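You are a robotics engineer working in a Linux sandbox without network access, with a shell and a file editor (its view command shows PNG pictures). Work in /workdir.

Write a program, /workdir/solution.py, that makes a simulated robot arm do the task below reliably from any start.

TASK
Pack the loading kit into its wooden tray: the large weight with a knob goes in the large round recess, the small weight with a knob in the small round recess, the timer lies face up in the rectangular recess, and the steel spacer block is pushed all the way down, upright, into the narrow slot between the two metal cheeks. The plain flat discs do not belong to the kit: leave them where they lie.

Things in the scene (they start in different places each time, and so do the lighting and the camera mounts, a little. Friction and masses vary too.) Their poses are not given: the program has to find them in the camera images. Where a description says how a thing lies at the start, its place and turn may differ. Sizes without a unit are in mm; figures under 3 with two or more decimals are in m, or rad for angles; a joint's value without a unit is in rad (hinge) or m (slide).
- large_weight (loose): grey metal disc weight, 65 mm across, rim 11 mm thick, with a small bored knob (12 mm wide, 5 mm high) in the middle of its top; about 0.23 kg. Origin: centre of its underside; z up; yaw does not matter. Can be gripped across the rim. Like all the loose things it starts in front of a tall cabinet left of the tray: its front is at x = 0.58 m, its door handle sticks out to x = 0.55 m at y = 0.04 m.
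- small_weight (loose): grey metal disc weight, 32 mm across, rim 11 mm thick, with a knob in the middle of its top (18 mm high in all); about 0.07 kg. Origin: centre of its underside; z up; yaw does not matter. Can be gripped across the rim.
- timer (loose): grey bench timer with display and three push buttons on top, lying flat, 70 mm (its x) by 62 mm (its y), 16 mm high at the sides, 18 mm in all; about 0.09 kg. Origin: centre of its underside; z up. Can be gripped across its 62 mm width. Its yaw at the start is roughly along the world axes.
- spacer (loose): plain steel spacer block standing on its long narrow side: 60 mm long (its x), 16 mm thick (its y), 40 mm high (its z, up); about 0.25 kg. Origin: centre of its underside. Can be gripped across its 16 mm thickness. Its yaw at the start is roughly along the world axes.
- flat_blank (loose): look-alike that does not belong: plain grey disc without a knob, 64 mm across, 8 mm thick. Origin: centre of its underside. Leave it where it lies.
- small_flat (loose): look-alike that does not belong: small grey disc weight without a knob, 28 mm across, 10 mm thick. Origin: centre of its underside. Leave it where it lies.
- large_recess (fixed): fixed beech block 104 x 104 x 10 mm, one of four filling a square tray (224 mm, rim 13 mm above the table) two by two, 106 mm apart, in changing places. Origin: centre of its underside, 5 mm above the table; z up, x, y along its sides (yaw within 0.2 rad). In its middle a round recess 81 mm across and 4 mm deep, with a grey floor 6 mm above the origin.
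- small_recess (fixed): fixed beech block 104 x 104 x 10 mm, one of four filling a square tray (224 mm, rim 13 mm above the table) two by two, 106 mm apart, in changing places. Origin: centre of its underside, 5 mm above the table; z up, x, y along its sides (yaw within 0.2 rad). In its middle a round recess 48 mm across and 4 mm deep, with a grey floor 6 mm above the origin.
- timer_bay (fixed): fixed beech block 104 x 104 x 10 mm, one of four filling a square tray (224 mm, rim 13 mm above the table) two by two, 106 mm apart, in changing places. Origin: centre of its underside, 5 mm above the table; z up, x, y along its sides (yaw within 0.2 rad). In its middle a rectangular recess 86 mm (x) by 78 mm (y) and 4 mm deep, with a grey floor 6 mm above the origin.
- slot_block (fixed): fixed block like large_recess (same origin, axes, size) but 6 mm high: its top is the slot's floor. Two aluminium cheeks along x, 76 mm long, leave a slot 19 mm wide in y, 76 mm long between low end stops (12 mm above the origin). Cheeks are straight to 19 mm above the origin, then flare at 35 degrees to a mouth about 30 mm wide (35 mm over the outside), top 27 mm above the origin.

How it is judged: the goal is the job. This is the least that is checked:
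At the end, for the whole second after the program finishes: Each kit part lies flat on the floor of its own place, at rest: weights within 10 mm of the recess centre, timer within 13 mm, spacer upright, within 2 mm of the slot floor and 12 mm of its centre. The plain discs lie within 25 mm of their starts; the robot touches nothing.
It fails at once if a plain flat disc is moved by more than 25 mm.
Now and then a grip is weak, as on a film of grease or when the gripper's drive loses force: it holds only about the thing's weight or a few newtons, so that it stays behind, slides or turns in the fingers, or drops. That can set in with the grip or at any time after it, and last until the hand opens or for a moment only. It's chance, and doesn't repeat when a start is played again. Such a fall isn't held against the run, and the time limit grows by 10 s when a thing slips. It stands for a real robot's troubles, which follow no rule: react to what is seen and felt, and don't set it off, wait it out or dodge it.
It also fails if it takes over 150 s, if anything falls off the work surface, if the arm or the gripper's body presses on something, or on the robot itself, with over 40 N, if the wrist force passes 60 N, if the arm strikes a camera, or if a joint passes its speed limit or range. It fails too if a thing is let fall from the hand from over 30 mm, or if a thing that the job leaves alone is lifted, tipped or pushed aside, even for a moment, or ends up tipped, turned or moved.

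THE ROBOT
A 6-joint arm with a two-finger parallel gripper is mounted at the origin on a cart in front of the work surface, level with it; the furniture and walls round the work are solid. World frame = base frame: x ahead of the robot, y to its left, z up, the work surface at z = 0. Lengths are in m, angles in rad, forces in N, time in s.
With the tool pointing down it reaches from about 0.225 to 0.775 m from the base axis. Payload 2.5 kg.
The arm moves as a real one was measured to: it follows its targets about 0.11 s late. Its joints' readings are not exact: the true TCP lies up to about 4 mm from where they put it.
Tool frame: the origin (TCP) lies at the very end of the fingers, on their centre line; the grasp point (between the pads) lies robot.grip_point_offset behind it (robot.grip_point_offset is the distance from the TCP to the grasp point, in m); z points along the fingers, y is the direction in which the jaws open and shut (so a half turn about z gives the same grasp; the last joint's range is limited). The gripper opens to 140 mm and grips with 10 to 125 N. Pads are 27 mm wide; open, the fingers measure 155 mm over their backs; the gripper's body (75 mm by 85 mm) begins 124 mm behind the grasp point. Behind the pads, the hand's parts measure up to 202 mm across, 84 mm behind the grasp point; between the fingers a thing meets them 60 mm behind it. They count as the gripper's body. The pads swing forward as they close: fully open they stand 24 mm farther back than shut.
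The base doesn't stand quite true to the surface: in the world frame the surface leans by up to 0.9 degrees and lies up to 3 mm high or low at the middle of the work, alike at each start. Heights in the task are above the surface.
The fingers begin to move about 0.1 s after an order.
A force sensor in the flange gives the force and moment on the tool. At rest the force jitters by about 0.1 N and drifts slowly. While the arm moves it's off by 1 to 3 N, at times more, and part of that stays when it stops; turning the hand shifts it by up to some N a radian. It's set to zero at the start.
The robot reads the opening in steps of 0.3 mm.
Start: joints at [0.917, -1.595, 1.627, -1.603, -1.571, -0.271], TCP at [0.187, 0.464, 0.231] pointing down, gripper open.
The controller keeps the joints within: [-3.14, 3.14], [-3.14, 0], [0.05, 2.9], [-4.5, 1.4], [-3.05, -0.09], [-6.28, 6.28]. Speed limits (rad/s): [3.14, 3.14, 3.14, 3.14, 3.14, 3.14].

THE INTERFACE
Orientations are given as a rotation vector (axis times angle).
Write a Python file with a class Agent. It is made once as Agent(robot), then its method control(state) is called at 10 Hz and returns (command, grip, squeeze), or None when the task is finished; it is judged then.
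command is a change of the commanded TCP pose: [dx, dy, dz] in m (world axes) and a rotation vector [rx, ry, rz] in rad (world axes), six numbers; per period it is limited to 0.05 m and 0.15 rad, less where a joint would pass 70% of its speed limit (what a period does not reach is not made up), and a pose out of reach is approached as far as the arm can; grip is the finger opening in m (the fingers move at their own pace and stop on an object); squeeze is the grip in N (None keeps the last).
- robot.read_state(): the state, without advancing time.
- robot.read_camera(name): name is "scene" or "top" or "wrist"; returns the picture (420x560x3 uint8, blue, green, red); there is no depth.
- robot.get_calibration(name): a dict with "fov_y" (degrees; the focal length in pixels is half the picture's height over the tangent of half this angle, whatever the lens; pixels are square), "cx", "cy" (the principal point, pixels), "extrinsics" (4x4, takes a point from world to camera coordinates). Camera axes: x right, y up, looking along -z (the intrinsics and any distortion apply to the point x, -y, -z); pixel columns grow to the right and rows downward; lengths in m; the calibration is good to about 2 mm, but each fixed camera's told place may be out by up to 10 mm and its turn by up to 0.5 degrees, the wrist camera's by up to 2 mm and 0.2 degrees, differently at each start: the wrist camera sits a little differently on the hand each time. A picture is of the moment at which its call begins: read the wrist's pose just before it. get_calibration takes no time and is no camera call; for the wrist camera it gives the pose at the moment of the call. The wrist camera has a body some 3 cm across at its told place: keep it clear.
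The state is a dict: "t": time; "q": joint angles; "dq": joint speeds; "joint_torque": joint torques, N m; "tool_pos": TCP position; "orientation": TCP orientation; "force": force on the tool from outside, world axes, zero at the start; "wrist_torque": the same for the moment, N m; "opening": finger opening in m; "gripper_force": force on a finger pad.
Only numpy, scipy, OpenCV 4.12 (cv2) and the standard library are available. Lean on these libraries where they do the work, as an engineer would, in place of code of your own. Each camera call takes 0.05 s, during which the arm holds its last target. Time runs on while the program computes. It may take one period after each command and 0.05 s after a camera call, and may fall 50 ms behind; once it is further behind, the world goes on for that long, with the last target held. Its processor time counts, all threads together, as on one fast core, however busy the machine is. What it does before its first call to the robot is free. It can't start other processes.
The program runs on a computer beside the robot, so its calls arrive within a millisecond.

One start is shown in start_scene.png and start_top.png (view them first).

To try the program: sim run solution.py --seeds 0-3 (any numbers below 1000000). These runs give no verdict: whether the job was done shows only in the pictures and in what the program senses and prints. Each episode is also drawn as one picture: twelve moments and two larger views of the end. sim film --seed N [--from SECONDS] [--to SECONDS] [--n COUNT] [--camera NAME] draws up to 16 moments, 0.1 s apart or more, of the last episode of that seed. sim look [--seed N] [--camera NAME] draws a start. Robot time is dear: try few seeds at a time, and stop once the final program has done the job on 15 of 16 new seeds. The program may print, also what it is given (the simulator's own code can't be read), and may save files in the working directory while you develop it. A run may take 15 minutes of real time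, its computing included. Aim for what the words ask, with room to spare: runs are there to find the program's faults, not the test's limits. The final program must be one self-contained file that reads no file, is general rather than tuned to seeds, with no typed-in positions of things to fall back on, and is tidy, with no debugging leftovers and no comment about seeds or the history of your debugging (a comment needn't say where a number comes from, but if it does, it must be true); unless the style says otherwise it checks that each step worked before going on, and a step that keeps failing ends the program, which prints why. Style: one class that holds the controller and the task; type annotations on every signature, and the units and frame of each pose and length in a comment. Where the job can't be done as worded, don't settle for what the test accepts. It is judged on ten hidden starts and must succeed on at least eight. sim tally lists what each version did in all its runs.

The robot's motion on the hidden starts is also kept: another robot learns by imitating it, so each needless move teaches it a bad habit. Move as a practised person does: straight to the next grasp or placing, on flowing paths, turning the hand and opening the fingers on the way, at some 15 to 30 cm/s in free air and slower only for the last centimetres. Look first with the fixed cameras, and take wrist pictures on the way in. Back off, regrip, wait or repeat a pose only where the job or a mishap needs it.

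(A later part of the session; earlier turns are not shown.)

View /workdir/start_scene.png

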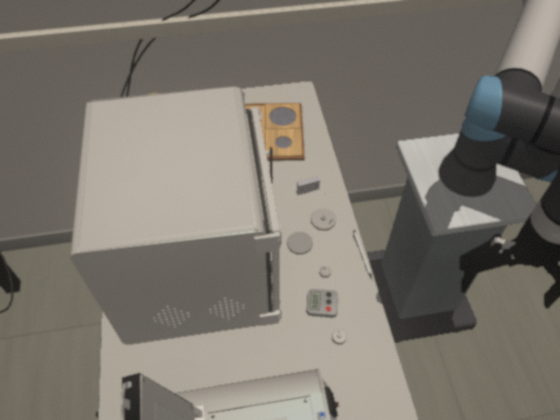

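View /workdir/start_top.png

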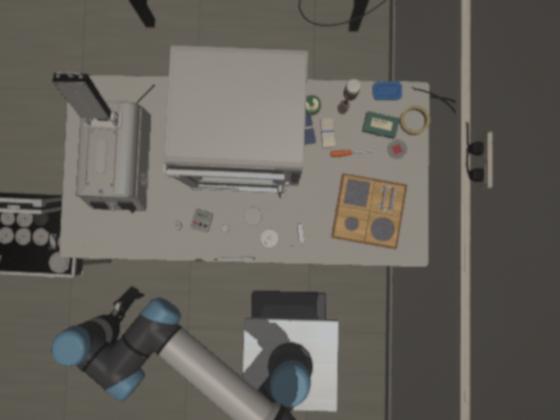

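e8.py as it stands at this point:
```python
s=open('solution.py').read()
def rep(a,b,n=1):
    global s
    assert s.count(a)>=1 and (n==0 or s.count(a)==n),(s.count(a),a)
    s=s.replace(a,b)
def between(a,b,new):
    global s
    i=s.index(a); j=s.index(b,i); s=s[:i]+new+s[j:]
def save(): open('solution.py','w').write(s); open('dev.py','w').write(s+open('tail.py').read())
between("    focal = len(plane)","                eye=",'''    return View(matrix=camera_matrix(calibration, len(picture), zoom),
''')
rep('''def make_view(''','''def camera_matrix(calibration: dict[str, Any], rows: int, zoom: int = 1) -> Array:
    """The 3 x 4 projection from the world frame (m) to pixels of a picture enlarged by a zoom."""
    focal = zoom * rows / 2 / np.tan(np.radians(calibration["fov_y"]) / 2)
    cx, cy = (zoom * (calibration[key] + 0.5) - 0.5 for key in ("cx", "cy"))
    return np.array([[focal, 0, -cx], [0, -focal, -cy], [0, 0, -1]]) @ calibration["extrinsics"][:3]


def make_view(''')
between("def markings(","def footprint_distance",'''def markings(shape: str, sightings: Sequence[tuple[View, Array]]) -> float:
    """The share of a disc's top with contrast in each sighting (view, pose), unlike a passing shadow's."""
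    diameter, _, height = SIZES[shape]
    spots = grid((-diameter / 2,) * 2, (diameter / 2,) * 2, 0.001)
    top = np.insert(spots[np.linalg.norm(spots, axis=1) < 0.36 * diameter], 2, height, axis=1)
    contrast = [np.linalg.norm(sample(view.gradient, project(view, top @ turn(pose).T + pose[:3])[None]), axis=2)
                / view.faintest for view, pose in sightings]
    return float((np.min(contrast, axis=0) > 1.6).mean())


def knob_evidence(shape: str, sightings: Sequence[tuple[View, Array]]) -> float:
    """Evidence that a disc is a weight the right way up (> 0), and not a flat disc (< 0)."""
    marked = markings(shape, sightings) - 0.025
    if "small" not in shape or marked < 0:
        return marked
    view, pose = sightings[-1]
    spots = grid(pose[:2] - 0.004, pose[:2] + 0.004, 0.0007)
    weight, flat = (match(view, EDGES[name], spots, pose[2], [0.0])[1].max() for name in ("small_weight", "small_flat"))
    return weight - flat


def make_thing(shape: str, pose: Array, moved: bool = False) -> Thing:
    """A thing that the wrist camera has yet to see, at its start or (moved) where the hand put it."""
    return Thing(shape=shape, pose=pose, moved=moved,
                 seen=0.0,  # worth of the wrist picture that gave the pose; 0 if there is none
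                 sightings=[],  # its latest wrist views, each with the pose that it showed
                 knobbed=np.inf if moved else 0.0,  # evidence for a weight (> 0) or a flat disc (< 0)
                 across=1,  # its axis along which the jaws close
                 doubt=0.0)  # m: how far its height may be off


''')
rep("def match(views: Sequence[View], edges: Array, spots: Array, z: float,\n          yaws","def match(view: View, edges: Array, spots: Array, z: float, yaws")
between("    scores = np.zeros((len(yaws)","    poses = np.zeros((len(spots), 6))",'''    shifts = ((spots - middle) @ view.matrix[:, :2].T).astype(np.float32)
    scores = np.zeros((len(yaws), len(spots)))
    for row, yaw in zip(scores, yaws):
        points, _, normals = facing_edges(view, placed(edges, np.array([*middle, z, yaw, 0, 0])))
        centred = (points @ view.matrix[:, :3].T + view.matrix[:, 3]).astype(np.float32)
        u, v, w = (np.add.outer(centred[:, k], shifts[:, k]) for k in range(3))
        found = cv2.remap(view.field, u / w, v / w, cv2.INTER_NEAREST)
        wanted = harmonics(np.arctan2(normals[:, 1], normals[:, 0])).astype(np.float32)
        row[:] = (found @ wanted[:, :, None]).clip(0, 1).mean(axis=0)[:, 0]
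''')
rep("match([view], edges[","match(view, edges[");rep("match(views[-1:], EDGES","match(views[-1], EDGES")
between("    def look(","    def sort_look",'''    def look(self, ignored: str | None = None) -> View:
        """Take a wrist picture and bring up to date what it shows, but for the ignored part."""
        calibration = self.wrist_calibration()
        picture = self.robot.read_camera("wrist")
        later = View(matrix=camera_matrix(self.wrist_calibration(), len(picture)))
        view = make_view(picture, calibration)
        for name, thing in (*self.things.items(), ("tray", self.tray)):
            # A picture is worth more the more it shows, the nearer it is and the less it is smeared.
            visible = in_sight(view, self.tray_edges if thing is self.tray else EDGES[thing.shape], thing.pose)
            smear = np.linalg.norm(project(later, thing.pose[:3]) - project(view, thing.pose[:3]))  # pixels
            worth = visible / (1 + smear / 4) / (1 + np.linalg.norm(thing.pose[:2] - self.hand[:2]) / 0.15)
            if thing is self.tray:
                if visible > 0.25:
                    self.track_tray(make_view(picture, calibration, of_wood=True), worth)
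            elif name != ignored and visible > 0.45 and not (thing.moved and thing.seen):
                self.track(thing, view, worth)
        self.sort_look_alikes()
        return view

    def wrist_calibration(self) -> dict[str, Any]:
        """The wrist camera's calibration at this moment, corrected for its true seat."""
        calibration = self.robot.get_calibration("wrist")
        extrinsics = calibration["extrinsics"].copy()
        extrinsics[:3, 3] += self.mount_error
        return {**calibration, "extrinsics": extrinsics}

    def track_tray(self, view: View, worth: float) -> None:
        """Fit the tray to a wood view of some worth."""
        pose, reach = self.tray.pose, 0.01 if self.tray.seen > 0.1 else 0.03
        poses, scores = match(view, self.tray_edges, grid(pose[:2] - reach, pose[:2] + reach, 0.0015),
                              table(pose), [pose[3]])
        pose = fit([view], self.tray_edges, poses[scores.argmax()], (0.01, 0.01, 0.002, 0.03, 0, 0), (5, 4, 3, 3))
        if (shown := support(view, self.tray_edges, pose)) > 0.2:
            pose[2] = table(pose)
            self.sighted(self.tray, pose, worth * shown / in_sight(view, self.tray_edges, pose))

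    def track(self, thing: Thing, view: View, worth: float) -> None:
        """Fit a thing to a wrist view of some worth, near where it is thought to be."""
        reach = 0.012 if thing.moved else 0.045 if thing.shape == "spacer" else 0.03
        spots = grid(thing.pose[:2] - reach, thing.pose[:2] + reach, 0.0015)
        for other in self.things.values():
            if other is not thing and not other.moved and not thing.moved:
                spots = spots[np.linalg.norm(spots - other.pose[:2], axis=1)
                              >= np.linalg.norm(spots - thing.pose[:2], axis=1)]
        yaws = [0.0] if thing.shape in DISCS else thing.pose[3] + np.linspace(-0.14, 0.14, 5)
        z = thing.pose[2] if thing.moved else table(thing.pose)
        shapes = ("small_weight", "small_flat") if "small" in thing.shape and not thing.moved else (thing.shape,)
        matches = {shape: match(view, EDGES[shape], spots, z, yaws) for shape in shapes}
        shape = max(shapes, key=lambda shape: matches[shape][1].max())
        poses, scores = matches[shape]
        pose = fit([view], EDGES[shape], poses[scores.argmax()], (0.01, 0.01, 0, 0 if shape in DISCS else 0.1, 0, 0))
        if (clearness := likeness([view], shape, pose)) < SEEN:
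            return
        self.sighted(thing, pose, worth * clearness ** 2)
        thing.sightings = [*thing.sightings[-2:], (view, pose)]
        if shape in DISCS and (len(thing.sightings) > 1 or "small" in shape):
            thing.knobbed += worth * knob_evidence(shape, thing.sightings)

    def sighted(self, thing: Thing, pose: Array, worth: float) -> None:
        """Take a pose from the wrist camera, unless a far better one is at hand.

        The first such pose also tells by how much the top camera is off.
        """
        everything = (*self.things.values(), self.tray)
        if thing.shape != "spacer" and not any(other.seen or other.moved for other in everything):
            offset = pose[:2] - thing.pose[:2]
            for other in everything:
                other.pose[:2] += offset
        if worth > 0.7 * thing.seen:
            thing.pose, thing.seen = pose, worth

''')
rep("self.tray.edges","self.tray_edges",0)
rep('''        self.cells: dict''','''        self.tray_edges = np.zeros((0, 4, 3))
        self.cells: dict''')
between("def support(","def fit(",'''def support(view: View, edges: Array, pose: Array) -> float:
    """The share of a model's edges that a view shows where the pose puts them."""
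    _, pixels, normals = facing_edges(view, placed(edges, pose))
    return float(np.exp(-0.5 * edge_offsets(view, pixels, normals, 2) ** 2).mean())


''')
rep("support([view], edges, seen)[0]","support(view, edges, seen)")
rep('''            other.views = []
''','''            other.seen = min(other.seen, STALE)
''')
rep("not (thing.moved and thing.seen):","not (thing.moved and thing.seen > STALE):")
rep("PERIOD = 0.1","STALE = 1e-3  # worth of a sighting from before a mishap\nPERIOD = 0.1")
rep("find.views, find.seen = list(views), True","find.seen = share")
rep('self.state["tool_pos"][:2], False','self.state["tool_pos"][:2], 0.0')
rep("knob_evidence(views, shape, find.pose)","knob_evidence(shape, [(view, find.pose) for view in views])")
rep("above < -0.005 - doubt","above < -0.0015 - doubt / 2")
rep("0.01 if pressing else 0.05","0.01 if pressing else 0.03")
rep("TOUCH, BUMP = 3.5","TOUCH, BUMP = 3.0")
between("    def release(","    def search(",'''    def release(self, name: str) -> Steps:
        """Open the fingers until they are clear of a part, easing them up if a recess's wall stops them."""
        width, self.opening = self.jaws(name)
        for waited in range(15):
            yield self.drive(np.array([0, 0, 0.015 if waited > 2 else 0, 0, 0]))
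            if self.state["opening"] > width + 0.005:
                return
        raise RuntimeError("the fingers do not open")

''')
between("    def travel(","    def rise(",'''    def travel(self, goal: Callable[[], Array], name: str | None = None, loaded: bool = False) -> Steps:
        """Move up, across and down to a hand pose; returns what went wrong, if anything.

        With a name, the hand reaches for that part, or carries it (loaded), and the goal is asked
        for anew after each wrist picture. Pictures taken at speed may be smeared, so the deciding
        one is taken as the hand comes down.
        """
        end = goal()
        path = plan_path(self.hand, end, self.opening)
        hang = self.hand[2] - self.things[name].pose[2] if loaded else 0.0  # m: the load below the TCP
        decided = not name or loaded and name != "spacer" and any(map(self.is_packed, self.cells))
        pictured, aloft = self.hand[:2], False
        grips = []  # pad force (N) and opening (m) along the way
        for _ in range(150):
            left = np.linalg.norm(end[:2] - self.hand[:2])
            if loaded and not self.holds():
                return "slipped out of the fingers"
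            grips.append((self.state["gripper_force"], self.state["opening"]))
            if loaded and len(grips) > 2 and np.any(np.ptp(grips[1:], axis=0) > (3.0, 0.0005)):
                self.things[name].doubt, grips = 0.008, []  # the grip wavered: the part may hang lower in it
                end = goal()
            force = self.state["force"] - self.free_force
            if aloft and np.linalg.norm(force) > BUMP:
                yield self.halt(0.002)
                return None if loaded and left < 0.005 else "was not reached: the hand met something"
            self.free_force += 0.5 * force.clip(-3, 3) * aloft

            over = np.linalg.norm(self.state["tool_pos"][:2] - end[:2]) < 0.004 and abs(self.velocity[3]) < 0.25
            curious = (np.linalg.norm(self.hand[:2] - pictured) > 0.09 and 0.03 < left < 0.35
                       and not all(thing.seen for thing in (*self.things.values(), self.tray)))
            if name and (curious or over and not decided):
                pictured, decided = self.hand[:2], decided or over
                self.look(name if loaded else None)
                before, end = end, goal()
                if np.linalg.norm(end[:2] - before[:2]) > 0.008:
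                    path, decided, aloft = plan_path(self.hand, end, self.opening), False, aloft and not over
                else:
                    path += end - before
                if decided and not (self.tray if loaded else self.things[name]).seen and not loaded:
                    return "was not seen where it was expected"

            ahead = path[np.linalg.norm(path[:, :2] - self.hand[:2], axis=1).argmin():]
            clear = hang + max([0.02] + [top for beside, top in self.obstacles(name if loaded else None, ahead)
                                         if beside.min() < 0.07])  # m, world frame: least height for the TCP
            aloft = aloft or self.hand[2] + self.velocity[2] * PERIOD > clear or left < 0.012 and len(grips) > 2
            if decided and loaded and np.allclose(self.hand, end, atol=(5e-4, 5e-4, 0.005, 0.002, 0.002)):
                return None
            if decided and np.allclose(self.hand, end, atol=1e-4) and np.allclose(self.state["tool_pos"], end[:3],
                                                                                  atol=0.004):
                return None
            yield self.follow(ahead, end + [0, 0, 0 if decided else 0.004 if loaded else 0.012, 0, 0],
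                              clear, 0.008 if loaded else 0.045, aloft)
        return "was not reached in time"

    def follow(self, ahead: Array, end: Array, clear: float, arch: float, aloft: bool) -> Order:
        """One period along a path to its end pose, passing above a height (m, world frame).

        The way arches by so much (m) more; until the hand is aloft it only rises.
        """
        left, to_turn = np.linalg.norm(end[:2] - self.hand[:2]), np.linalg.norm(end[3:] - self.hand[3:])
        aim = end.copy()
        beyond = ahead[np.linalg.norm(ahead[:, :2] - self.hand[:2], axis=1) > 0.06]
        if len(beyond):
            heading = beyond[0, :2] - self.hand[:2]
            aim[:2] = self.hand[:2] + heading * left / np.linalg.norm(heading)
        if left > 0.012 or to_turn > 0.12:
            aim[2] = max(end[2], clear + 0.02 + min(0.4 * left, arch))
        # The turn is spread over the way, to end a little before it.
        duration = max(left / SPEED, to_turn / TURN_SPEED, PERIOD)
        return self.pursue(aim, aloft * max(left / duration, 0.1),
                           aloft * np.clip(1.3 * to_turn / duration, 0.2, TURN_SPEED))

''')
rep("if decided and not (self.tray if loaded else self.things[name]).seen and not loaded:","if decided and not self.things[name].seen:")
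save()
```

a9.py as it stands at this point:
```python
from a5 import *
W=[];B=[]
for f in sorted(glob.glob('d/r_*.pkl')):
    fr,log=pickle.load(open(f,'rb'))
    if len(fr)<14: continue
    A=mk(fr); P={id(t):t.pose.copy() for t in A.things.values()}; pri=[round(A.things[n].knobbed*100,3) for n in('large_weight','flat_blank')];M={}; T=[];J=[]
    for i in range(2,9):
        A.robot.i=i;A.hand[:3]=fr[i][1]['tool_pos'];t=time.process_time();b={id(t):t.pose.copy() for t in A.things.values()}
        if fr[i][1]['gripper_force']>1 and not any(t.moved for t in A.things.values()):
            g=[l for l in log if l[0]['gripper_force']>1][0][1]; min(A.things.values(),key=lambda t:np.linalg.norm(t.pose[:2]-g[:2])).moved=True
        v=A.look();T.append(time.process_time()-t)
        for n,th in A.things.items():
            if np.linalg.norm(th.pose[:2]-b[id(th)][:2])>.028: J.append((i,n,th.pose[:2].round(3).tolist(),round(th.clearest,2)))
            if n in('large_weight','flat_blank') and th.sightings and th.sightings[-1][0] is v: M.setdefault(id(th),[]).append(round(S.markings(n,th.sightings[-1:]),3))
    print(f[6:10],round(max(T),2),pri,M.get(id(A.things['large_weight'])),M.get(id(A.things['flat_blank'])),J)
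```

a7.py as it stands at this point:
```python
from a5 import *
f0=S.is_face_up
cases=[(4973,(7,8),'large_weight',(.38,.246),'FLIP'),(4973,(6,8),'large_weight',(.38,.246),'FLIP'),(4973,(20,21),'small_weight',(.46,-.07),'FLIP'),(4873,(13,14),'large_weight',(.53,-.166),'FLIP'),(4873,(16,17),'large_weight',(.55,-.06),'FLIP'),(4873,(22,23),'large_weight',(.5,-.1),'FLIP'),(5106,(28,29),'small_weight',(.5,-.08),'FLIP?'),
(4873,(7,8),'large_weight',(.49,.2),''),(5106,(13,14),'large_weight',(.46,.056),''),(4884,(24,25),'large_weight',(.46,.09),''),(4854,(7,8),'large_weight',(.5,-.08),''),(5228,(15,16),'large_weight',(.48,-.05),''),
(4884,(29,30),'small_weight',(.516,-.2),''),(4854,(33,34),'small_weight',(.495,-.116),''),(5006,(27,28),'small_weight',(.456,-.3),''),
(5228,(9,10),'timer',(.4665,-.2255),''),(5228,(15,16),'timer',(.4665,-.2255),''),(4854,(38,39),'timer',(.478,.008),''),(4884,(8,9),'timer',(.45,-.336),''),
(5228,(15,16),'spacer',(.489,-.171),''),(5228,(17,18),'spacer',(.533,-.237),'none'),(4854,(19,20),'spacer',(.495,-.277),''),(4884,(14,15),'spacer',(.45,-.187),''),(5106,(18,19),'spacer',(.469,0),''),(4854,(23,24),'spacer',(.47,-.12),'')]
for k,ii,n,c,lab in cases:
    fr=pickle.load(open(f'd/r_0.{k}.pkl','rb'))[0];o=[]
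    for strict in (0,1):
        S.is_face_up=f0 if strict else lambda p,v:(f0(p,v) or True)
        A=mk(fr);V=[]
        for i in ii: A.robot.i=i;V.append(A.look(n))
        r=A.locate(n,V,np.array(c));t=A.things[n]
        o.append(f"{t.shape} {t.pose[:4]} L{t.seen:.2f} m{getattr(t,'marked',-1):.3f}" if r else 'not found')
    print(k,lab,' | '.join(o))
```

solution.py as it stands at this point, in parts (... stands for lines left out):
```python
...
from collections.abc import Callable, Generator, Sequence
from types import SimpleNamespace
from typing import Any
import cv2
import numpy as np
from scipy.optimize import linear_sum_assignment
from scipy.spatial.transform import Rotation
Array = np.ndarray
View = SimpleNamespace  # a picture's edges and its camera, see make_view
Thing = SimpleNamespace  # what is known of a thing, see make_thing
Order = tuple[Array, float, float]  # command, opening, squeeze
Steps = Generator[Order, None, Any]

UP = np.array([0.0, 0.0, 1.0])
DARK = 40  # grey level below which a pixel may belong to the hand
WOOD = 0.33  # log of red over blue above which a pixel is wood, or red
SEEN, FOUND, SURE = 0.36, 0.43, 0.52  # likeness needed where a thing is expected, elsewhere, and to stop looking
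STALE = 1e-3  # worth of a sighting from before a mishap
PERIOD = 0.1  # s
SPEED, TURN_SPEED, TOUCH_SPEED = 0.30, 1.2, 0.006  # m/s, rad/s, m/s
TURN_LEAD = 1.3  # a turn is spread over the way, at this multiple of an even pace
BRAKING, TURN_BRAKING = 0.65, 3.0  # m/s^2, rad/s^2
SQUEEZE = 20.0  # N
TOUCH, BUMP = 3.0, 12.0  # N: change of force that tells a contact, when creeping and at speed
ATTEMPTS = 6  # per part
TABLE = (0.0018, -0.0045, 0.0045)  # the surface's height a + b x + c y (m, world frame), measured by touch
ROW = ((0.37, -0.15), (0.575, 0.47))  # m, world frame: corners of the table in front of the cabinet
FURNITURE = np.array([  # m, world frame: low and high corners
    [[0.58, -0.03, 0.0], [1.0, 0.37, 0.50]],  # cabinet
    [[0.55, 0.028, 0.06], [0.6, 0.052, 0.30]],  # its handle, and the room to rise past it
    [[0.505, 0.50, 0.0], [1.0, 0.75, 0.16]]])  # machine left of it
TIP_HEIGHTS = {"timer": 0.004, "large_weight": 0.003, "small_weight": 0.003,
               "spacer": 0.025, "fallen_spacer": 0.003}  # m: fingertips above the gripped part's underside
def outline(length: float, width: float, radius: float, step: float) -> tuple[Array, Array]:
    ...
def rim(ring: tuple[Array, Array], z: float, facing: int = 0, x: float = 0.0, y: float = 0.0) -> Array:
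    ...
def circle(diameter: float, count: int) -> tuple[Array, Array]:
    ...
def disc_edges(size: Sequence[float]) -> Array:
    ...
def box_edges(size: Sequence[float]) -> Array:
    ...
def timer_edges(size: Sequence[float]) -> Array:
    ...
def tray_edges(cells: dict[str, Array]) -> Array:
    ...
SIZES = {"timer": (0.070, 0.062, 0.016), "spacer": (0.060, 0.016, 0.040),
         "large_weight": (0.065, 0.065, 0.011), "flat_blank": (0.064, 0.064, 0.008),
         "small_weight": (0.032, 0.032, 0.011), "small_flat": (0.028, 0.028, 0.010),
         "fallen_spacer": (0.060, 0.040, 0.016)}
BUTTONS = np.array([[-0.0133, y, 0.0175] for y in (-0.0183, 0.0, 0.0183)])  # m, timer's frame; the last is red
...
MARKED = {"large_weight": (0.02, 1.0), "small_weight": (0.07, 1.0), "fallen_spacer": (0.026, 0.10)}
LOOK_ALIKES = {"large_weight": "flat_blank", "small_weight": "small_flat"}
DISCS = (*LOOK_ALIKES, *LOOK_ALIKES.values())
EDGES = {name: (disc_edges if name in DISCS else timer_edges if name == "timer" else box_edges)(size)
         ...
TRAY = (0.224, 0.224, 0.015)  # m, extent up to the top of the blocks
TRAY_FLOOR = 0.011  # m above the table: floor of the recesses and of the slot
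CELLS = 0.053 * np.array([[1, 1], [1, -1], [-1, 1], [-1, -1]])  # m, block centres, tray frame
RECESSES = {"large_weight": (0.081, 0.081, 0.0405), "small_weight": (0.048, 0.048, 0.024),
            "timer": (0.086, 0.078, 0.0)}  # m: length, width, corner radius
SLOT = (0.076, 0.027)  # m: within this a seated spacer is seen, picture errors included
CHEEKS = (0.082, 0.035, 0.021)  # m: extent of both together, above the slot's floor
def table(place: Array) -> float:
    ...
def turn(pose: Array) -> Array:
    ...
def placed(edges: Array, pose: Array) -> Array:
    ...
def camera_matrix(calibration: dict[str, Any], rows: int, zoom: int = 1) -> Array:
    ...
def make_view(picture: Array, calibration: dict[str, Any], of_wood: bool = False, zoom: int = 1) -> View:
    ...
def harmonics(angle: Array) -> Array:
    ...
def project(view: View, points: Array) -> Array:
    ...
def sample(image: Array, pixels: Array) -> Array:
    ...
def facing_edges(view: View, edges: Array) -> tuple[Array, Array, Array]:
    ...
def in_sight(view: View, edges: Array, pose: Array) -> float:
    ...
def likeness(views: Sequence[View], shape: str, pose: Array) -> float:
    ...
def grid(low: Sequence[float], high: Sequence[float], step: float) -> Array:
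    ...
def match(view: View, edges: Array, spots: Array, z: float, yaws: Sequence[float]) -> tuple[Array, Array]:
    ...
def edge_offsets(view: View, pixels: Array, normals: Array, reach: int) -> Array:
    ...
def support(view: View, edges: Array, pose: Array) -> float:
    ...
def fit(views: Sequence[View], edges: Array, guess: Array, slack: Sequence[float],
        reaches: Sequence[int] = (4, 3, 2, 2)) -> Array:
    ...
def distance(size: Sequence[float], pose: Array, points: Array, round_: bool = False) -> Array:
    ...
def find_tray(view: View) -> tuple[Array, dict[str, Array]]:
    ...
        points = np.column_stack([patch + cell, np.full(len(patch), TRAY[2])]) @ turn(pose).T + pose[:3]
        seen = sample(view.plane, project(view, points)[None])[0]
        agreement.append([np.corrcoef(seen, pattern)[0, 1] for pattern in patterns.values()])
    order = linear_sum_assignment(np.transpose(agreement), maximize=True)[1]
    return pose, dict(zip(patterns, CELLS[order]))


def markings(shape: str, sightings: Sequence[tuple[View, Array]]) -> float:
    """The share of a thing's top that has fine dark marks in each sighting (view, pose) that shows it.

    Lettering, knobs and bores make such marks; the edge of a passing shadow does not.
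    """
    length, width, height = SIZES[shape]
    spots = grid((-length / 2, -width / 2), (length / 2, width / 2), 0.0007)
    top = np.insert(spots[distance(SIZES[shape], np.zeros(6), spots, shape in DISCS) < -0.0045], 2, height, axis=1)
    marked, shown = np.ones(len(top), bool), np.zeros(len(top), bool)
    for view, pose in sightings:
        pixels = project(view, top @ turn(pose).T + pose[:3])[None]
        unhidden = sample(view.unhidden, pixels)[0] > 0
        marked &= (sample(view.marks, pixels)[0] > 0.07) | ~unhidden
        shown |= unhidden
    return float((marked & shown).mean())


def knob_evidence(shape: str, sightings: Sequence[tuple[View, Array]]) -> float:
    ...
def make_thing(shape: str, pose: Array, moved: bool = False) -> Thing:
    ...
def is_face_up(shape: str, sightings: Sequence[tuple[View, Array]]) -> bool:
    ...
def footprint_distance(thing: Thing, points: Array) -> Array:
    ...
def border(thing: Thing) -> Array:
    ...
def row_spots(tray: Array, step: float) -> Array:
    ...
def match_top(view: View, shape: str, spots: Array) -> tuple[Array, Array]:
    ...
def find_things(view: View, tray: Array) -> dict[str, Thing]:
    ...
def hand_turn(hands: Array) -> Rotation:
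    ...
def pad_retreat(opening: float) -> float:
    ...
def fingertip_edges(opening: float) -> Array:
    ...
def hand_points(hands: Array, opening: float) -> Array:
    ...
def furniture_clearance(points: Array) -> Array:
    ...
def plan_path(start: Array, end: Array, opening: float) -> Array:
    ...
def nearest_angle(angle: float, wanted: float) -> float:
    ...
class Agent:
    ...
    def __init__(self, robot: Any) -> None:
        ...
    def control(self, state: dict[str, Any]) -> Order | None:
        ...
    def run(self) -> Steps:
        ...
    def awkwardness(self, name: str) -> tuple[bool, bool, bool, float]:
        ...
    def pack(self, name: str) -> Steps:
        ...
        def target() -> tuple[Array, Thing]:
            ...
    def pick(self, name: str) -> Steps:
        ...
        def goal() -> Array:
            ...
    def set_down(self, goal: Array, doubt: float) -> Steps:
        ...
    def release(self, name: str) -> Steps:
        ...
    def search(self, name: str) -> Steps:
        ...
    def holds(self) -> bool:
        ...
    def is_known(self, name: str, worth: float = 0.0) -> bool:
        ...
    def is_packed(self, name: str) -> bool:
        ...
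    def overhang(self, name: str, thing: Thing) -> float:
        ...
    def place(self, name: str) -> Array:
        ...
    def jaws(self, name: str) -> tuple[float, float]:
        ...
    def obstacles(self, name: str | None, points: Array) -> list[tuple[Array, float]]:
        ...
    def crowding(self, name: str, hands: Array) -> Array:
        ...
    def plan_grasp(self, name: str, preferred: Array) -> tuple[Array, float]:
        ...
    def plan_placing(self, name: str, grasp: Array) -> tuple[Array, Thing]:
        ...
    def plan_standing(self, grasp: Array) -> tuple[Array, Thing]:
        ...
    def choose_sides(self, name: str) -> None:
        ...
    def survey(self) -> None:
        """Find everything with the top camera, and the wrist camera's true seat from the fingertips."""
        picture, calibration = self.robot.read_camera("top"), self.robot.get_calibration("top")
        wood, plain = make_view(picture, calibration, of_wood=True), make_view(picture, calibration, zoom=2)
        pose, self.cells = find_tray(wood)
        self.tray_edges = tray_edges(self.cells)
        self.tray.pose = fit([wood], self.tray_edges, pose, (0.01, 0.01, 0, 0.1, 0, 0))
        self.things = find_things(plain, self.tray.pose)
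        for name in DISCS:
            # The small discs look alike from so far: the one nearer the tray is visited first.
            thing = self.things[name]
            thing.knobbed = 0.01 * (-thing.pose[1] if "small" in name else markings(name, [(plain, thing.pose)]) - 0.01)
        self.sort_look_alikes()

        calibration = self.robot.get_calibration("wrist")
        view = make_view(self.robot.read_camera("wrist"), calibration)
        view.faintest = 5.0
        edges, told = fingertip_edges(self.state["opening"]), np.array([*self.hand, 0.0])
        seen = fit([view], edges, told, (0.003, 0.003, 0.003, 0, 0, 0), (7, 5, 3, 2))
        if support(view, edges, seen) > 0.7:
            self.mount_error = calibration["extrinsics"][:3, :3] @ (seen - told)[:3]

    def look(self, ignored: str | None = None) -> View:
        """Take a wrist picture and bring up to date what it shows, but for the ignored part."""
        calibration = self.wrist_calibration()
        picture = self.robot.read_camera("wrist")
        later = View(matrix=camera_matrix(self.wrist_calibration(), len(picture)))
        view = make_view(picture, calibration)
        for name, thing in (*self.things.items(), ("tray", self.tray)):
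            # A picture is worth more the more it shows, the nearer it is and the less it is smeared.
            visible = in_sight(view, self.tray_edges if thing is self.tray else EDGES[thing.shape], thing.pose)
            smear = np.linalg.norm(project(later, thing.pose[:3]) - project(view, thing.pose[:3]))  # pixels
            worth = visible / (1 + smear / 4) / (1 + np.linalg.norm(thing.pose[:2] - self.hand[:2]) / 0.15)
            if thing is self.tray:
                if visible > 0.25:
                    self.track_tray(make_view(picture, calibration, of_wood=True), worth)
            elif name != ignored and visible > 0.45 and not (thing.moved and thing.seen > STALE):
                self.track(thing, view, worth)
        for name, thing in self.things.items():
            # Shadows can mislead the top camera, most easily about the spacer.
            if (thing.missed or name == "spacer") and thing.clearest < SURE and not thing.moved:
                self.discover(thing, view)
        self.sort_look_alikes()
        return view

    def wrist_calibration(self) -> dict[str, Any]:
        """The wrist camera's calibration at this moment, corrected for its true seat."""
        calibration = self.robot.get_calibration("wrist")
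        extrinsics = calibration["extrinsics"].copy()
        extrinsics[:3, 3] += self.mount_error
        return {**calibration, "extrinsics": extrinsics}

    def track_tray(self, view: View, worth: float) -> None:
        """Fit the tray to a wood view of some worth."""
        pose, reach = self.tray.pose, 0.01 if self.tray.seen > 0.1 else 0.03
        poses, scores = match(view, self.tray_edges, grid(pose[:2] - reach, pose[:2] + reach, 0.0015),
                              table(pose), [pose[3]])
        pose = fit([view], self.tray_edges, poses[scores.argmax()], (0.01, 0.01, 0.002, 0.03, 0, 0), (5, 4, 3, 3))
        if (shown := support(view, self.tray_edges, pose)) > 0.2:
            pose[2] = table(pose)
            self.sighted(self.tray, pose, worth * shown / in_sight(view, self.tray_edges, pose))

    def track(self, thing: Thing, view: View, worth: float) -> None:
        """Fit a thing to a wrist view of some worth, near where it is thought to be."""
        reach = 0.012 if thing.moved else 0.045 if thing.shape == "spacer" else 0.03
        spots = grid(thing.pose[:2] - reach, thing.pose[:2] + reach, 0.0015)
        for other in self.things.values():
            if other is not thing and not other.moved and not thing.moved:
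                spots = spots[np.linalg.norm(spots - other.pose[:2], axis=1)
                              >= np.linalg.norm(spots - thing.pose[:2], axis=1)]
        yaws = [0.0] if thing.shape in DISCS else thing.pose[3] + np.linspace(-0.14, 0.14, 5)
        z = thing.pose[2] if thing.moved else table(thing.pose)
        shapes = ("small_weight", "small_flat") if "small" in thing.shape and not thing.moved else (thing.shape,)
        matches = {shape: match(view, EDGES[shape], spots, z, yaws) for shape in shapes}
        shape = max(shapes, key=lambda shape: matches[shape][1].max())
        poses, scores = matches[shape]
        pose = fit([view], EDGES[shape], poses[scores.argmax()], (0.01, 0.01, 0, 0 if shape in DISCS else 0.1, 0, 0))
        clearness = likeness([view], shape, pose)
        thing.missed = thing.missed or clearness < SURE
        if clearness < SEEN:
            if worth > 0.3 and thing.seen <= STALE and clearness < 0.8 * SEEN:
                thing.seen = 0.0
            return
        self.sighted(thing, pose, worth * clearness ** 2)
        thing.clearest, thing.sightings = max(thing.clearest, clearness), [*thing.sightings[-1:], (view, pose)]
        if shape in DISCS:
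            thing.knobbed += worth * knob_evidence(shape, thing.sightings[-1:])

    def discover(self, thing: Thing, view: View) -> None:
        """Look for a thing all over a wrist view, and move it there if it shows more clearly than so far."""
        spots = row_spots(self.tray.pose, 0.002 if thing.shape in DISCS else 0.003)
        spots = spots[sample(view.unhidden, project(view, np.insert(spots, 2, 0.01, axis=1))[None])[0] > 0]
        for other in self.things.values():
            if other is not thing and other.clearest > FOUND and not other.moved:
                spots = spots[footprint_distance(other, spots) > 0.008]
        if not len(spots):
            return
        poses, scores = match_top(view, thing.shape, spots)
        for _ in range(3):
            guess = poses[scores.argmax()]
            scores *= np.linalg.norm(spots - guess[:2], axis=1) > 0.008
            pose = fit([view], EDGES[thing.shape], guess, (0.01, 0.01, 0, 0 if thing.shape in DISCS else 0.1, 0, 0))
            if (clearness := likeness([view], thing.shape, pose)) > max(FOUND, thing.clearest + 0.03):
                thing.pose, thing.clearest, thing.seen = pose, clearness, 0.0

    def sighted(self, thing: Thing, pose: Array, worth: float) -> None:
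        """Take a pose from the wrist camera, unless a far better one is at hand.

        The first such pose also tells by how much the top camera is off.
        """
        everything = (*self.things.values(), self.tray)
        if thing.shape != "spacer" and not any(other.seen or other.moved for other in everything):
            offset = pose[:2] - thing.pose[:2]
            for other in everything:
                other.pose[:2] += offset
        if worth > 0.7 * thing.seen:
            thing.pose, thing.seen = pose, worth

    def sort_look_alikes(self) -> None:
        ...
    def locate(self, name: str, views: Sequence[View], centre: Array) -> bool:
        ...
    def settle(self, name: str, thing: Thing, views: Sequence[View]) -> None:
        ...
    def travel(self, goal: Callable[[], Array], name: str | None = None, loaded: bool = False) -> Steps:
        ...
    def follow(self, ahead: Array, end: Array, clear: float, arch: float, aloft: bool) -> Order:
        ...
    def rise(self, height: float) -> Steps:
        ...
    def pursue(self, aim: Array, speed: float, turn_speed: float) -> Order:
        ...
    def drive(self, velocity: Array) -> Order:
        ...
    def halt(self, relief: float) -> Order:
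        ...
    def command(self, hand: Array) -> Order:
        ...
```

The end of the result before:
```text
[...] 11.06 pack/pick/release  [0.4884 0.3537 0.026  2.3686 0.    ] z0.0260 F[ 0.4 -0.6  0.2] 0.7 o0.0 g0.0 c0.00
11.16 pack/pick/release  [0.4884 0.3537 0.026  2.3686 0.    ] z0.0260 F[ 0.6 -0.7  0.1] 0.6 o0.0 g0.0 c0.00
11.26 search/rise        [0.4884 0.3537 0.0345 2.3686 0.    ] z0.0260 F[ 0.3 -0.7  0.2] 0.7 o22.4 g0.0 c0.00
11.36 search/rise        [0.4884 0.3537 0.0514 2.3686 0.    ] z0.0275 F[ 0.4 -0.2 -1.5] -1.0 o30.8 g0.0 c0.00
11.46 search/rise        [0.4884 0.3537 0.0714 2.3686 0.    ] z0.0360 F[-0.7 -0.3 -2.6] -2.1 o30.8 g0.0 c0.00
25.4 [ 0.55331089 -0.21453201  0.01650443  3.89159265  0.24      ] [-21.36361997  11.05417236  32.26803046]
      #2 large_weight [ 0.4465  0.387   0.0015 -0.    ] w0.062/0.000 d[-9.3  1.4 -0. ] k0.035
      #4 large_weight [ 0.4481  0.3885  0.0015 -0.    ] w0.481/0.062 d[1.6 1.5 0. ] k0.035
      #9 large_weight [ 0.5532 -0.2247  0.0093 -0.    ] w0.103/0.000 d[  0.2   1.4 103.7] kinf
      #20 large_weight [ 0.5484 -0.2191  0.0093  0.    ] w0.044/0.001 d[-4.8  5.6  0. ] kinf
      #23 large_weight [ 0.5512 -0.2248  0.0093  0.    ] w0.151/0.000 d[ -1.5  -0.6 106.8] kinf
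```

```bash
cd /workdir; cat ed.py - > e17.py <<'E'
rep("def markings(shape: str, sightings: Sequence[tuple[View, Array]])","def markings(shape: str, sightings: Sequence[tuple[View, Array]], darkness: float = 0.07)")
rep("[0] > 0.07) | ~unhidden","[0] > darkness) | ~unhidden")
between("            thing.knobbed = 0.01 * (","        self.sort_look",'''            thing.knobbed = 0.01 * (-thing.pose[1] if "small" in name
                                    else markings(name, [(plain, thing.pose)], darkness=0.02) - 0.04)
''')
rep("knob_evidence(shape, thing.sightings[-1:])","knob_evidence(shape, thing.sightings)")
between("        later = View(","        for name, thing in self.things.items():\n            # Shadows",'''        view = make_view(picture, calibration)
        view.later = View(matrix=camera_matrix(self.wrist_calibration(), len(picture)))  # the camera after the call
        if in_sight(view, self.tray_edges, self.tray.pose) > 0.25:
            self.track_tray(make_view(picture, calibration, of_wood=True),
                            self.worth(view, self.tray_edges, self.tray.pose))
        for name, thing in self.things.items():
            visible = in_sight(view, EDGES[thing.shape], thing.pose)
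            if thing.moved and thing.seen:  # judged anew only after a mishap, and from a full view
                if thing.seen <= STALE and visible > 0.95 and self.worth(view, EDGES[thing.shape], thing.pose) > 0.3:
                    thing.seen = 0.0
                    self.track(thing, view)
            elif name != ignored and visible > 0.45:
                self.track(thing, view)
''')
rep("if thing.moved and thing.seen:  #","if name == ignored:\n                continue\n            if thing.moved and thing.seen:  #")
rep("elif name != ignored and visible","elif visible")
rep('''    def track_tray(''','''    def worth(self, view: View, edges: Array, pose: Array) -> float:
        """How well (0 to 1) a wrist view can place a thing: best if all in sight, near and not smeared."""
        smear = np.linalg.norm(project(view.later, pose[:3]) - project(view, pose[:3]))  # pixels
        return in_sight(view, edges, pose) / (1 + smear / 4) / (1 + np.linalg.norm(pose[:2] - self.hand[:2]) / 0.15)

    def track_tray(''')
rep('''def track(self, thing: Thing, view: View, worth: float) -> None:
        """Fit a thing to a wrist view of some worth, near where it is thought to be."""''','''def track(self, thing: Thing, view: View) -> None:
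        """Fit a thing to a wrist view, near where it is thought to be."""''')
between("            if worth > 0.3 and thing.seen <= STALE","        self.sighted(thing, pose, worth * c","            return\n        worth = self.worth(view, EDGES[shape], pose)\n")
rep("other.clearest > FOUND and not other.moved","(other.clearest > FOUND or not other.missed) and not other.moved")
between("            if (clearness := likeness([view], thing.shape, pose))","    def sighted(",'''            if likeness([view], thing.shape, pose) > SURE:
                thing.pose, thing.seen, thing.knobbed, thing.sightings = pose, 0.0, 0.0, []
                self.track(thing, view)
                return

''')
rep("and move it there if it shows more clearly than so far","and take it to be wherever it shows beyond doubt")
rep("likeness needed where a thing is expected, elsewhere, and to stop looking","likeness needed to follow a thing, to recognise it, and to be beyond doubt")
save()
E
python3 e17.py; sed -i 's/th.sightings\[-1:\]/th.sightings/' a9.py; OMP_NUM_THREADS=1 python3 a9.py | tail -25; sed -i 's/lambda p,v:(f0(p,v) or True)/lambda p,v:True/' a7.py; OMP_NUM_THREADS=1 python3 a7.py | cut -d'|' -f2 | tail -25 | cut -c1-50 | paste - -; awk 'length>120' solution.py; sim run dev.py --seeds 203,204,206 | grep -v drawn
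```

```text
4684 0.06 [0.115, -0.015] [0.106, 0.095] [0.0] []
4692 0.07 [0.082, 0.01] [0.094] [0.0] []
4805 0.07 [0.146, 0.082] [0.093] [0.0, 0.0, 0.0, 0.0] []
4839 0.03 [0.097, 0.039] [0.113, 0.106] [0.0, 0.004] []
4847 0.07 [0.115, 0.057] [0.123, 0.052] [0.0] []
4849 0.04 [0.116, 0.098] [0.056, 0.049, 0.08] [0.0] []
4854 0.03 [0.192, 0.052] [0.126, 0.063] [0.019, 0.0, 0.0, 0.0] []
4862 0.05 [0.183, 0.045] [0.129, 0.093, 0.076] [0.014, 0.0] []
4873 0.07 [0.175, -0.032] [0.153, 0.122, 0.098, 0.05, 0.05, 0.101] None []
4882 0.08 [-0.038, -0.04] [0.107, 0.023, 0.019] [0.0, 0.0] [(2, 'large_weight', [0.429, 0.265], 0.67), (2, 'spacer', [0.435, 0.186], 0.68)]
4884 0.04 [0.14, 0.12] [0.106, 0.047] [0.0, 0.0] []
4896 0.06 [0.158, 0.027] [0.075, 0.025, 0.02] [0.0, 0.0, 0.0] []
4920 0.05 [0.278, 0.121] [0.109, 0.053] [0.0, 0.0, 0.0] []
4931 0.03 [0.163, 0.02] [0.086, 0.064] [0.089, 0.0, 0.0, 0.0] []
4956 0.03 [0.212, 0.049] [0.138, 0.114, 0.101] [0.0] []
4967 0.05 [0.104, 0.081] [0.099] [0.0, 0.0, 0.0, 0.0] []
4973 0.04 [0.251, 0.201] [0.118, 0.086, 0.0] [0.0, 0.0] []
5006 0.07 [0.159, -0.027] [0.115, 0.084, 0.093, 0.117, 0.119] [0.0, 0.0] []
5019 0.06 [0.285, 0.17] [0.075, 0.007, 0.013] [0.0, 0.0, 0.0, 0.0] []
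5020 0.06 [0.095, 0.004] [0.112, 0.08] [0.0, 0.0, 0.0] [(5, 'spacer', [0.428, 0.062], 0.88)]
5052 0.03 [0.129, 0.119] None [0.006, 0.005, 0.0] []
5053 0.06 [0.258, 0.07] [0.139, 0.099] [0.0, 0.0, 0.0] []
5070 0.05 [0.1, -0.022] [0.108] [0.001, 0.0] []
5106 0.05 [0.209, 0.025] [0.135, 0.084, 0.083] [0.131, 0.0, 0.0, 0.0] []
5228 0.03 [0.185, 0.027] [0.117, 0.092] [0.0, 0.0, 0.0, 0.0] []
 not found	 not found
 not found	 not found
 not found	 not found
 not found	 large_weight [ 0.494  0.219  0.001 -0.   ] L0.69 
 large_weight [0.454 0.09  0.    0.   ] L0.59 m-1.	 large_weight [0.448 0.128 0.    0.   ] L0.77 m-1.
 large_weight [ 0.485 -0.022  0.001 -0.   ] L0.71 	 large_weight [ 0.48  -0.047 -0.001  0.   ] L0.65 
 small_weight [ 0.515 -0.139 -0.001 -0.   ] L0.78 	 small_weight [ 0.528 -0.126 -0.001  0.   ] L0.69 
 small_weight [ 0.452 -0.278  0.011  0.   ] L0.48 	 timer [ 0.401 -0.161  0.002  6.108] L0.72 m-1.000
 timer [ 0.474 -0.28   0.009  6.118] L0.70 m-1.000	 timer [0.484 0.052 0.002 0.151] L0.67 m-1.000
 timer [ 0.448 -0.332  0.011  6.058] L0.72 m-1.000	 fallen_spacer [ 0.521 -0.094 -0.001  0.03 ] L0.51
 not found	 fallen_spacer [ 0.496 -0.247  0.011  3.008] L0.56
 fallen_spacer [ 0.488 -0.144 -0.001  0.18 ] L0.58	 fallen_spacer [ 0.482  0.01  -0.     0.3  ] L0.49
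 fallen_spacer [ 0.478 -0.12  -0.001  0.018] L0.66	
seed 203: ran (30.72 s, 0.67 s of it while the program computed)
  peaks (forces smoothed over 0.04 s; joint_speed as a share of its limit): {'wrist_N': 12.89, 'joint_speed': 0.61}
  printed:
    log 0.4882
      t6.5 w61.0 touch-0.3 Fmax[1.6 1.  3.9] hand[ 0.55 -0.22  0.01  3.04  0.  ] d(0.0,)
      t14.5 w29.5 touch-0.6 Fmax[ 4.4  3.3 10.6] hand[ 0.44 -0.31  0.01  3.14  0.  ] d(0.0,)
      t21.4 w60.3 touch-0.1 Fmax[0.9 0.9 5.7] hand[ 0.45 -0.21  0.01  3.14  0.  ] d(0.0,)
      t28.4 w14.9 touch-0.9 Fmax[1.8 1.4 4.7] hand[ 0.54 -0.32  0.03  3.04  0.  ] d(0.0,)
    All four parts were seen in their places.
    {'large_weight': [2.1, 0.9], 'small_weight': [0.3, -0.7], 'timer': [0.4, -0.9], 'spacer': [0.4, -0.2]}
seed 204: ran (29.6 s, 0.6 s of it while the program computed)
  peaks (forces smoothed over 0.04 s; joint_speed as a share of its limit): {'wrist_N': 9.94, 'joint_speed': 0.47}
  printed:
    log 0.5020
      t7.5 w60.0 touch-0.3 Fmax[2.  0.8 8.5] hand[ 0.55 -0.23  0.01  3.14  0.  ] d(0.0,)
      t14.2 w61.0 touch-0.8 Fmax[1.6 1.1 5.7] hand[ 0.54 -0.33  0.01  3.04  0.  ] d(0.0,)
      t20.8 w14.9 touch-0.9 Fmax[ 1.5  2.9 11. ] hand[ 0.44 -0.32  0.03  3.04  0.  ] d(0.0,)
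      weak 24.1
      t27.3 w30.2 touch-0.1 Fmax[1.3 1.7 7.1] hand[ 0.45 -0.21  0.01  3.14  0.  ] d(0.008,)
    All four parts were seen in their places.
    {'large_weight': [0.7, 1.0], 'small_weight': [-0.1, 0.3], 'timer': [0.3, -0.4], 'spacer': [0.7, -0.4]}
seed 206: ran (29.08 s, 0.53 s of it while the program computed)
  peaks (forces smoothed over 0.04 s; joint_speed as a share of its limit): {'wrist_N': 9.05, 'joint_speed': 0.51}
  printed:
    log 0.5042
      t7.5 w60.7 touch-0.7 Fmax[0.9 0.6 5.1] hand[ 0.6  -0.34  0.01  3.14  0.  ] d(0.0,)
      t16.3 w28.5 touch-0.6 Fmax[3.3 2.1 7.1] hand[ 0.5  -0.34  0.01  2.39  0.  ] d(0.0,)
      t21.8 w61.0 touch-0.3 Fmax[0.7 1.2 5.9] hand[ 0.51 -0.23  0.01  3.08  0.  ] d(0.0,)
      t26.8 w14.9 touch-0.0 Fmax[1.3 0.9 5.7] hand[ 0.61 -0.24  0.03  3.08  0.  ] d(0.0,)
    All four parts were seen in their places.
    {'large_weight': [1.3, 0.8], 'small_weight': [-2.0, 0.8], 'timer': [0.4, 0.0], 'spacer': [0.5, -0.0]}
3 run
```

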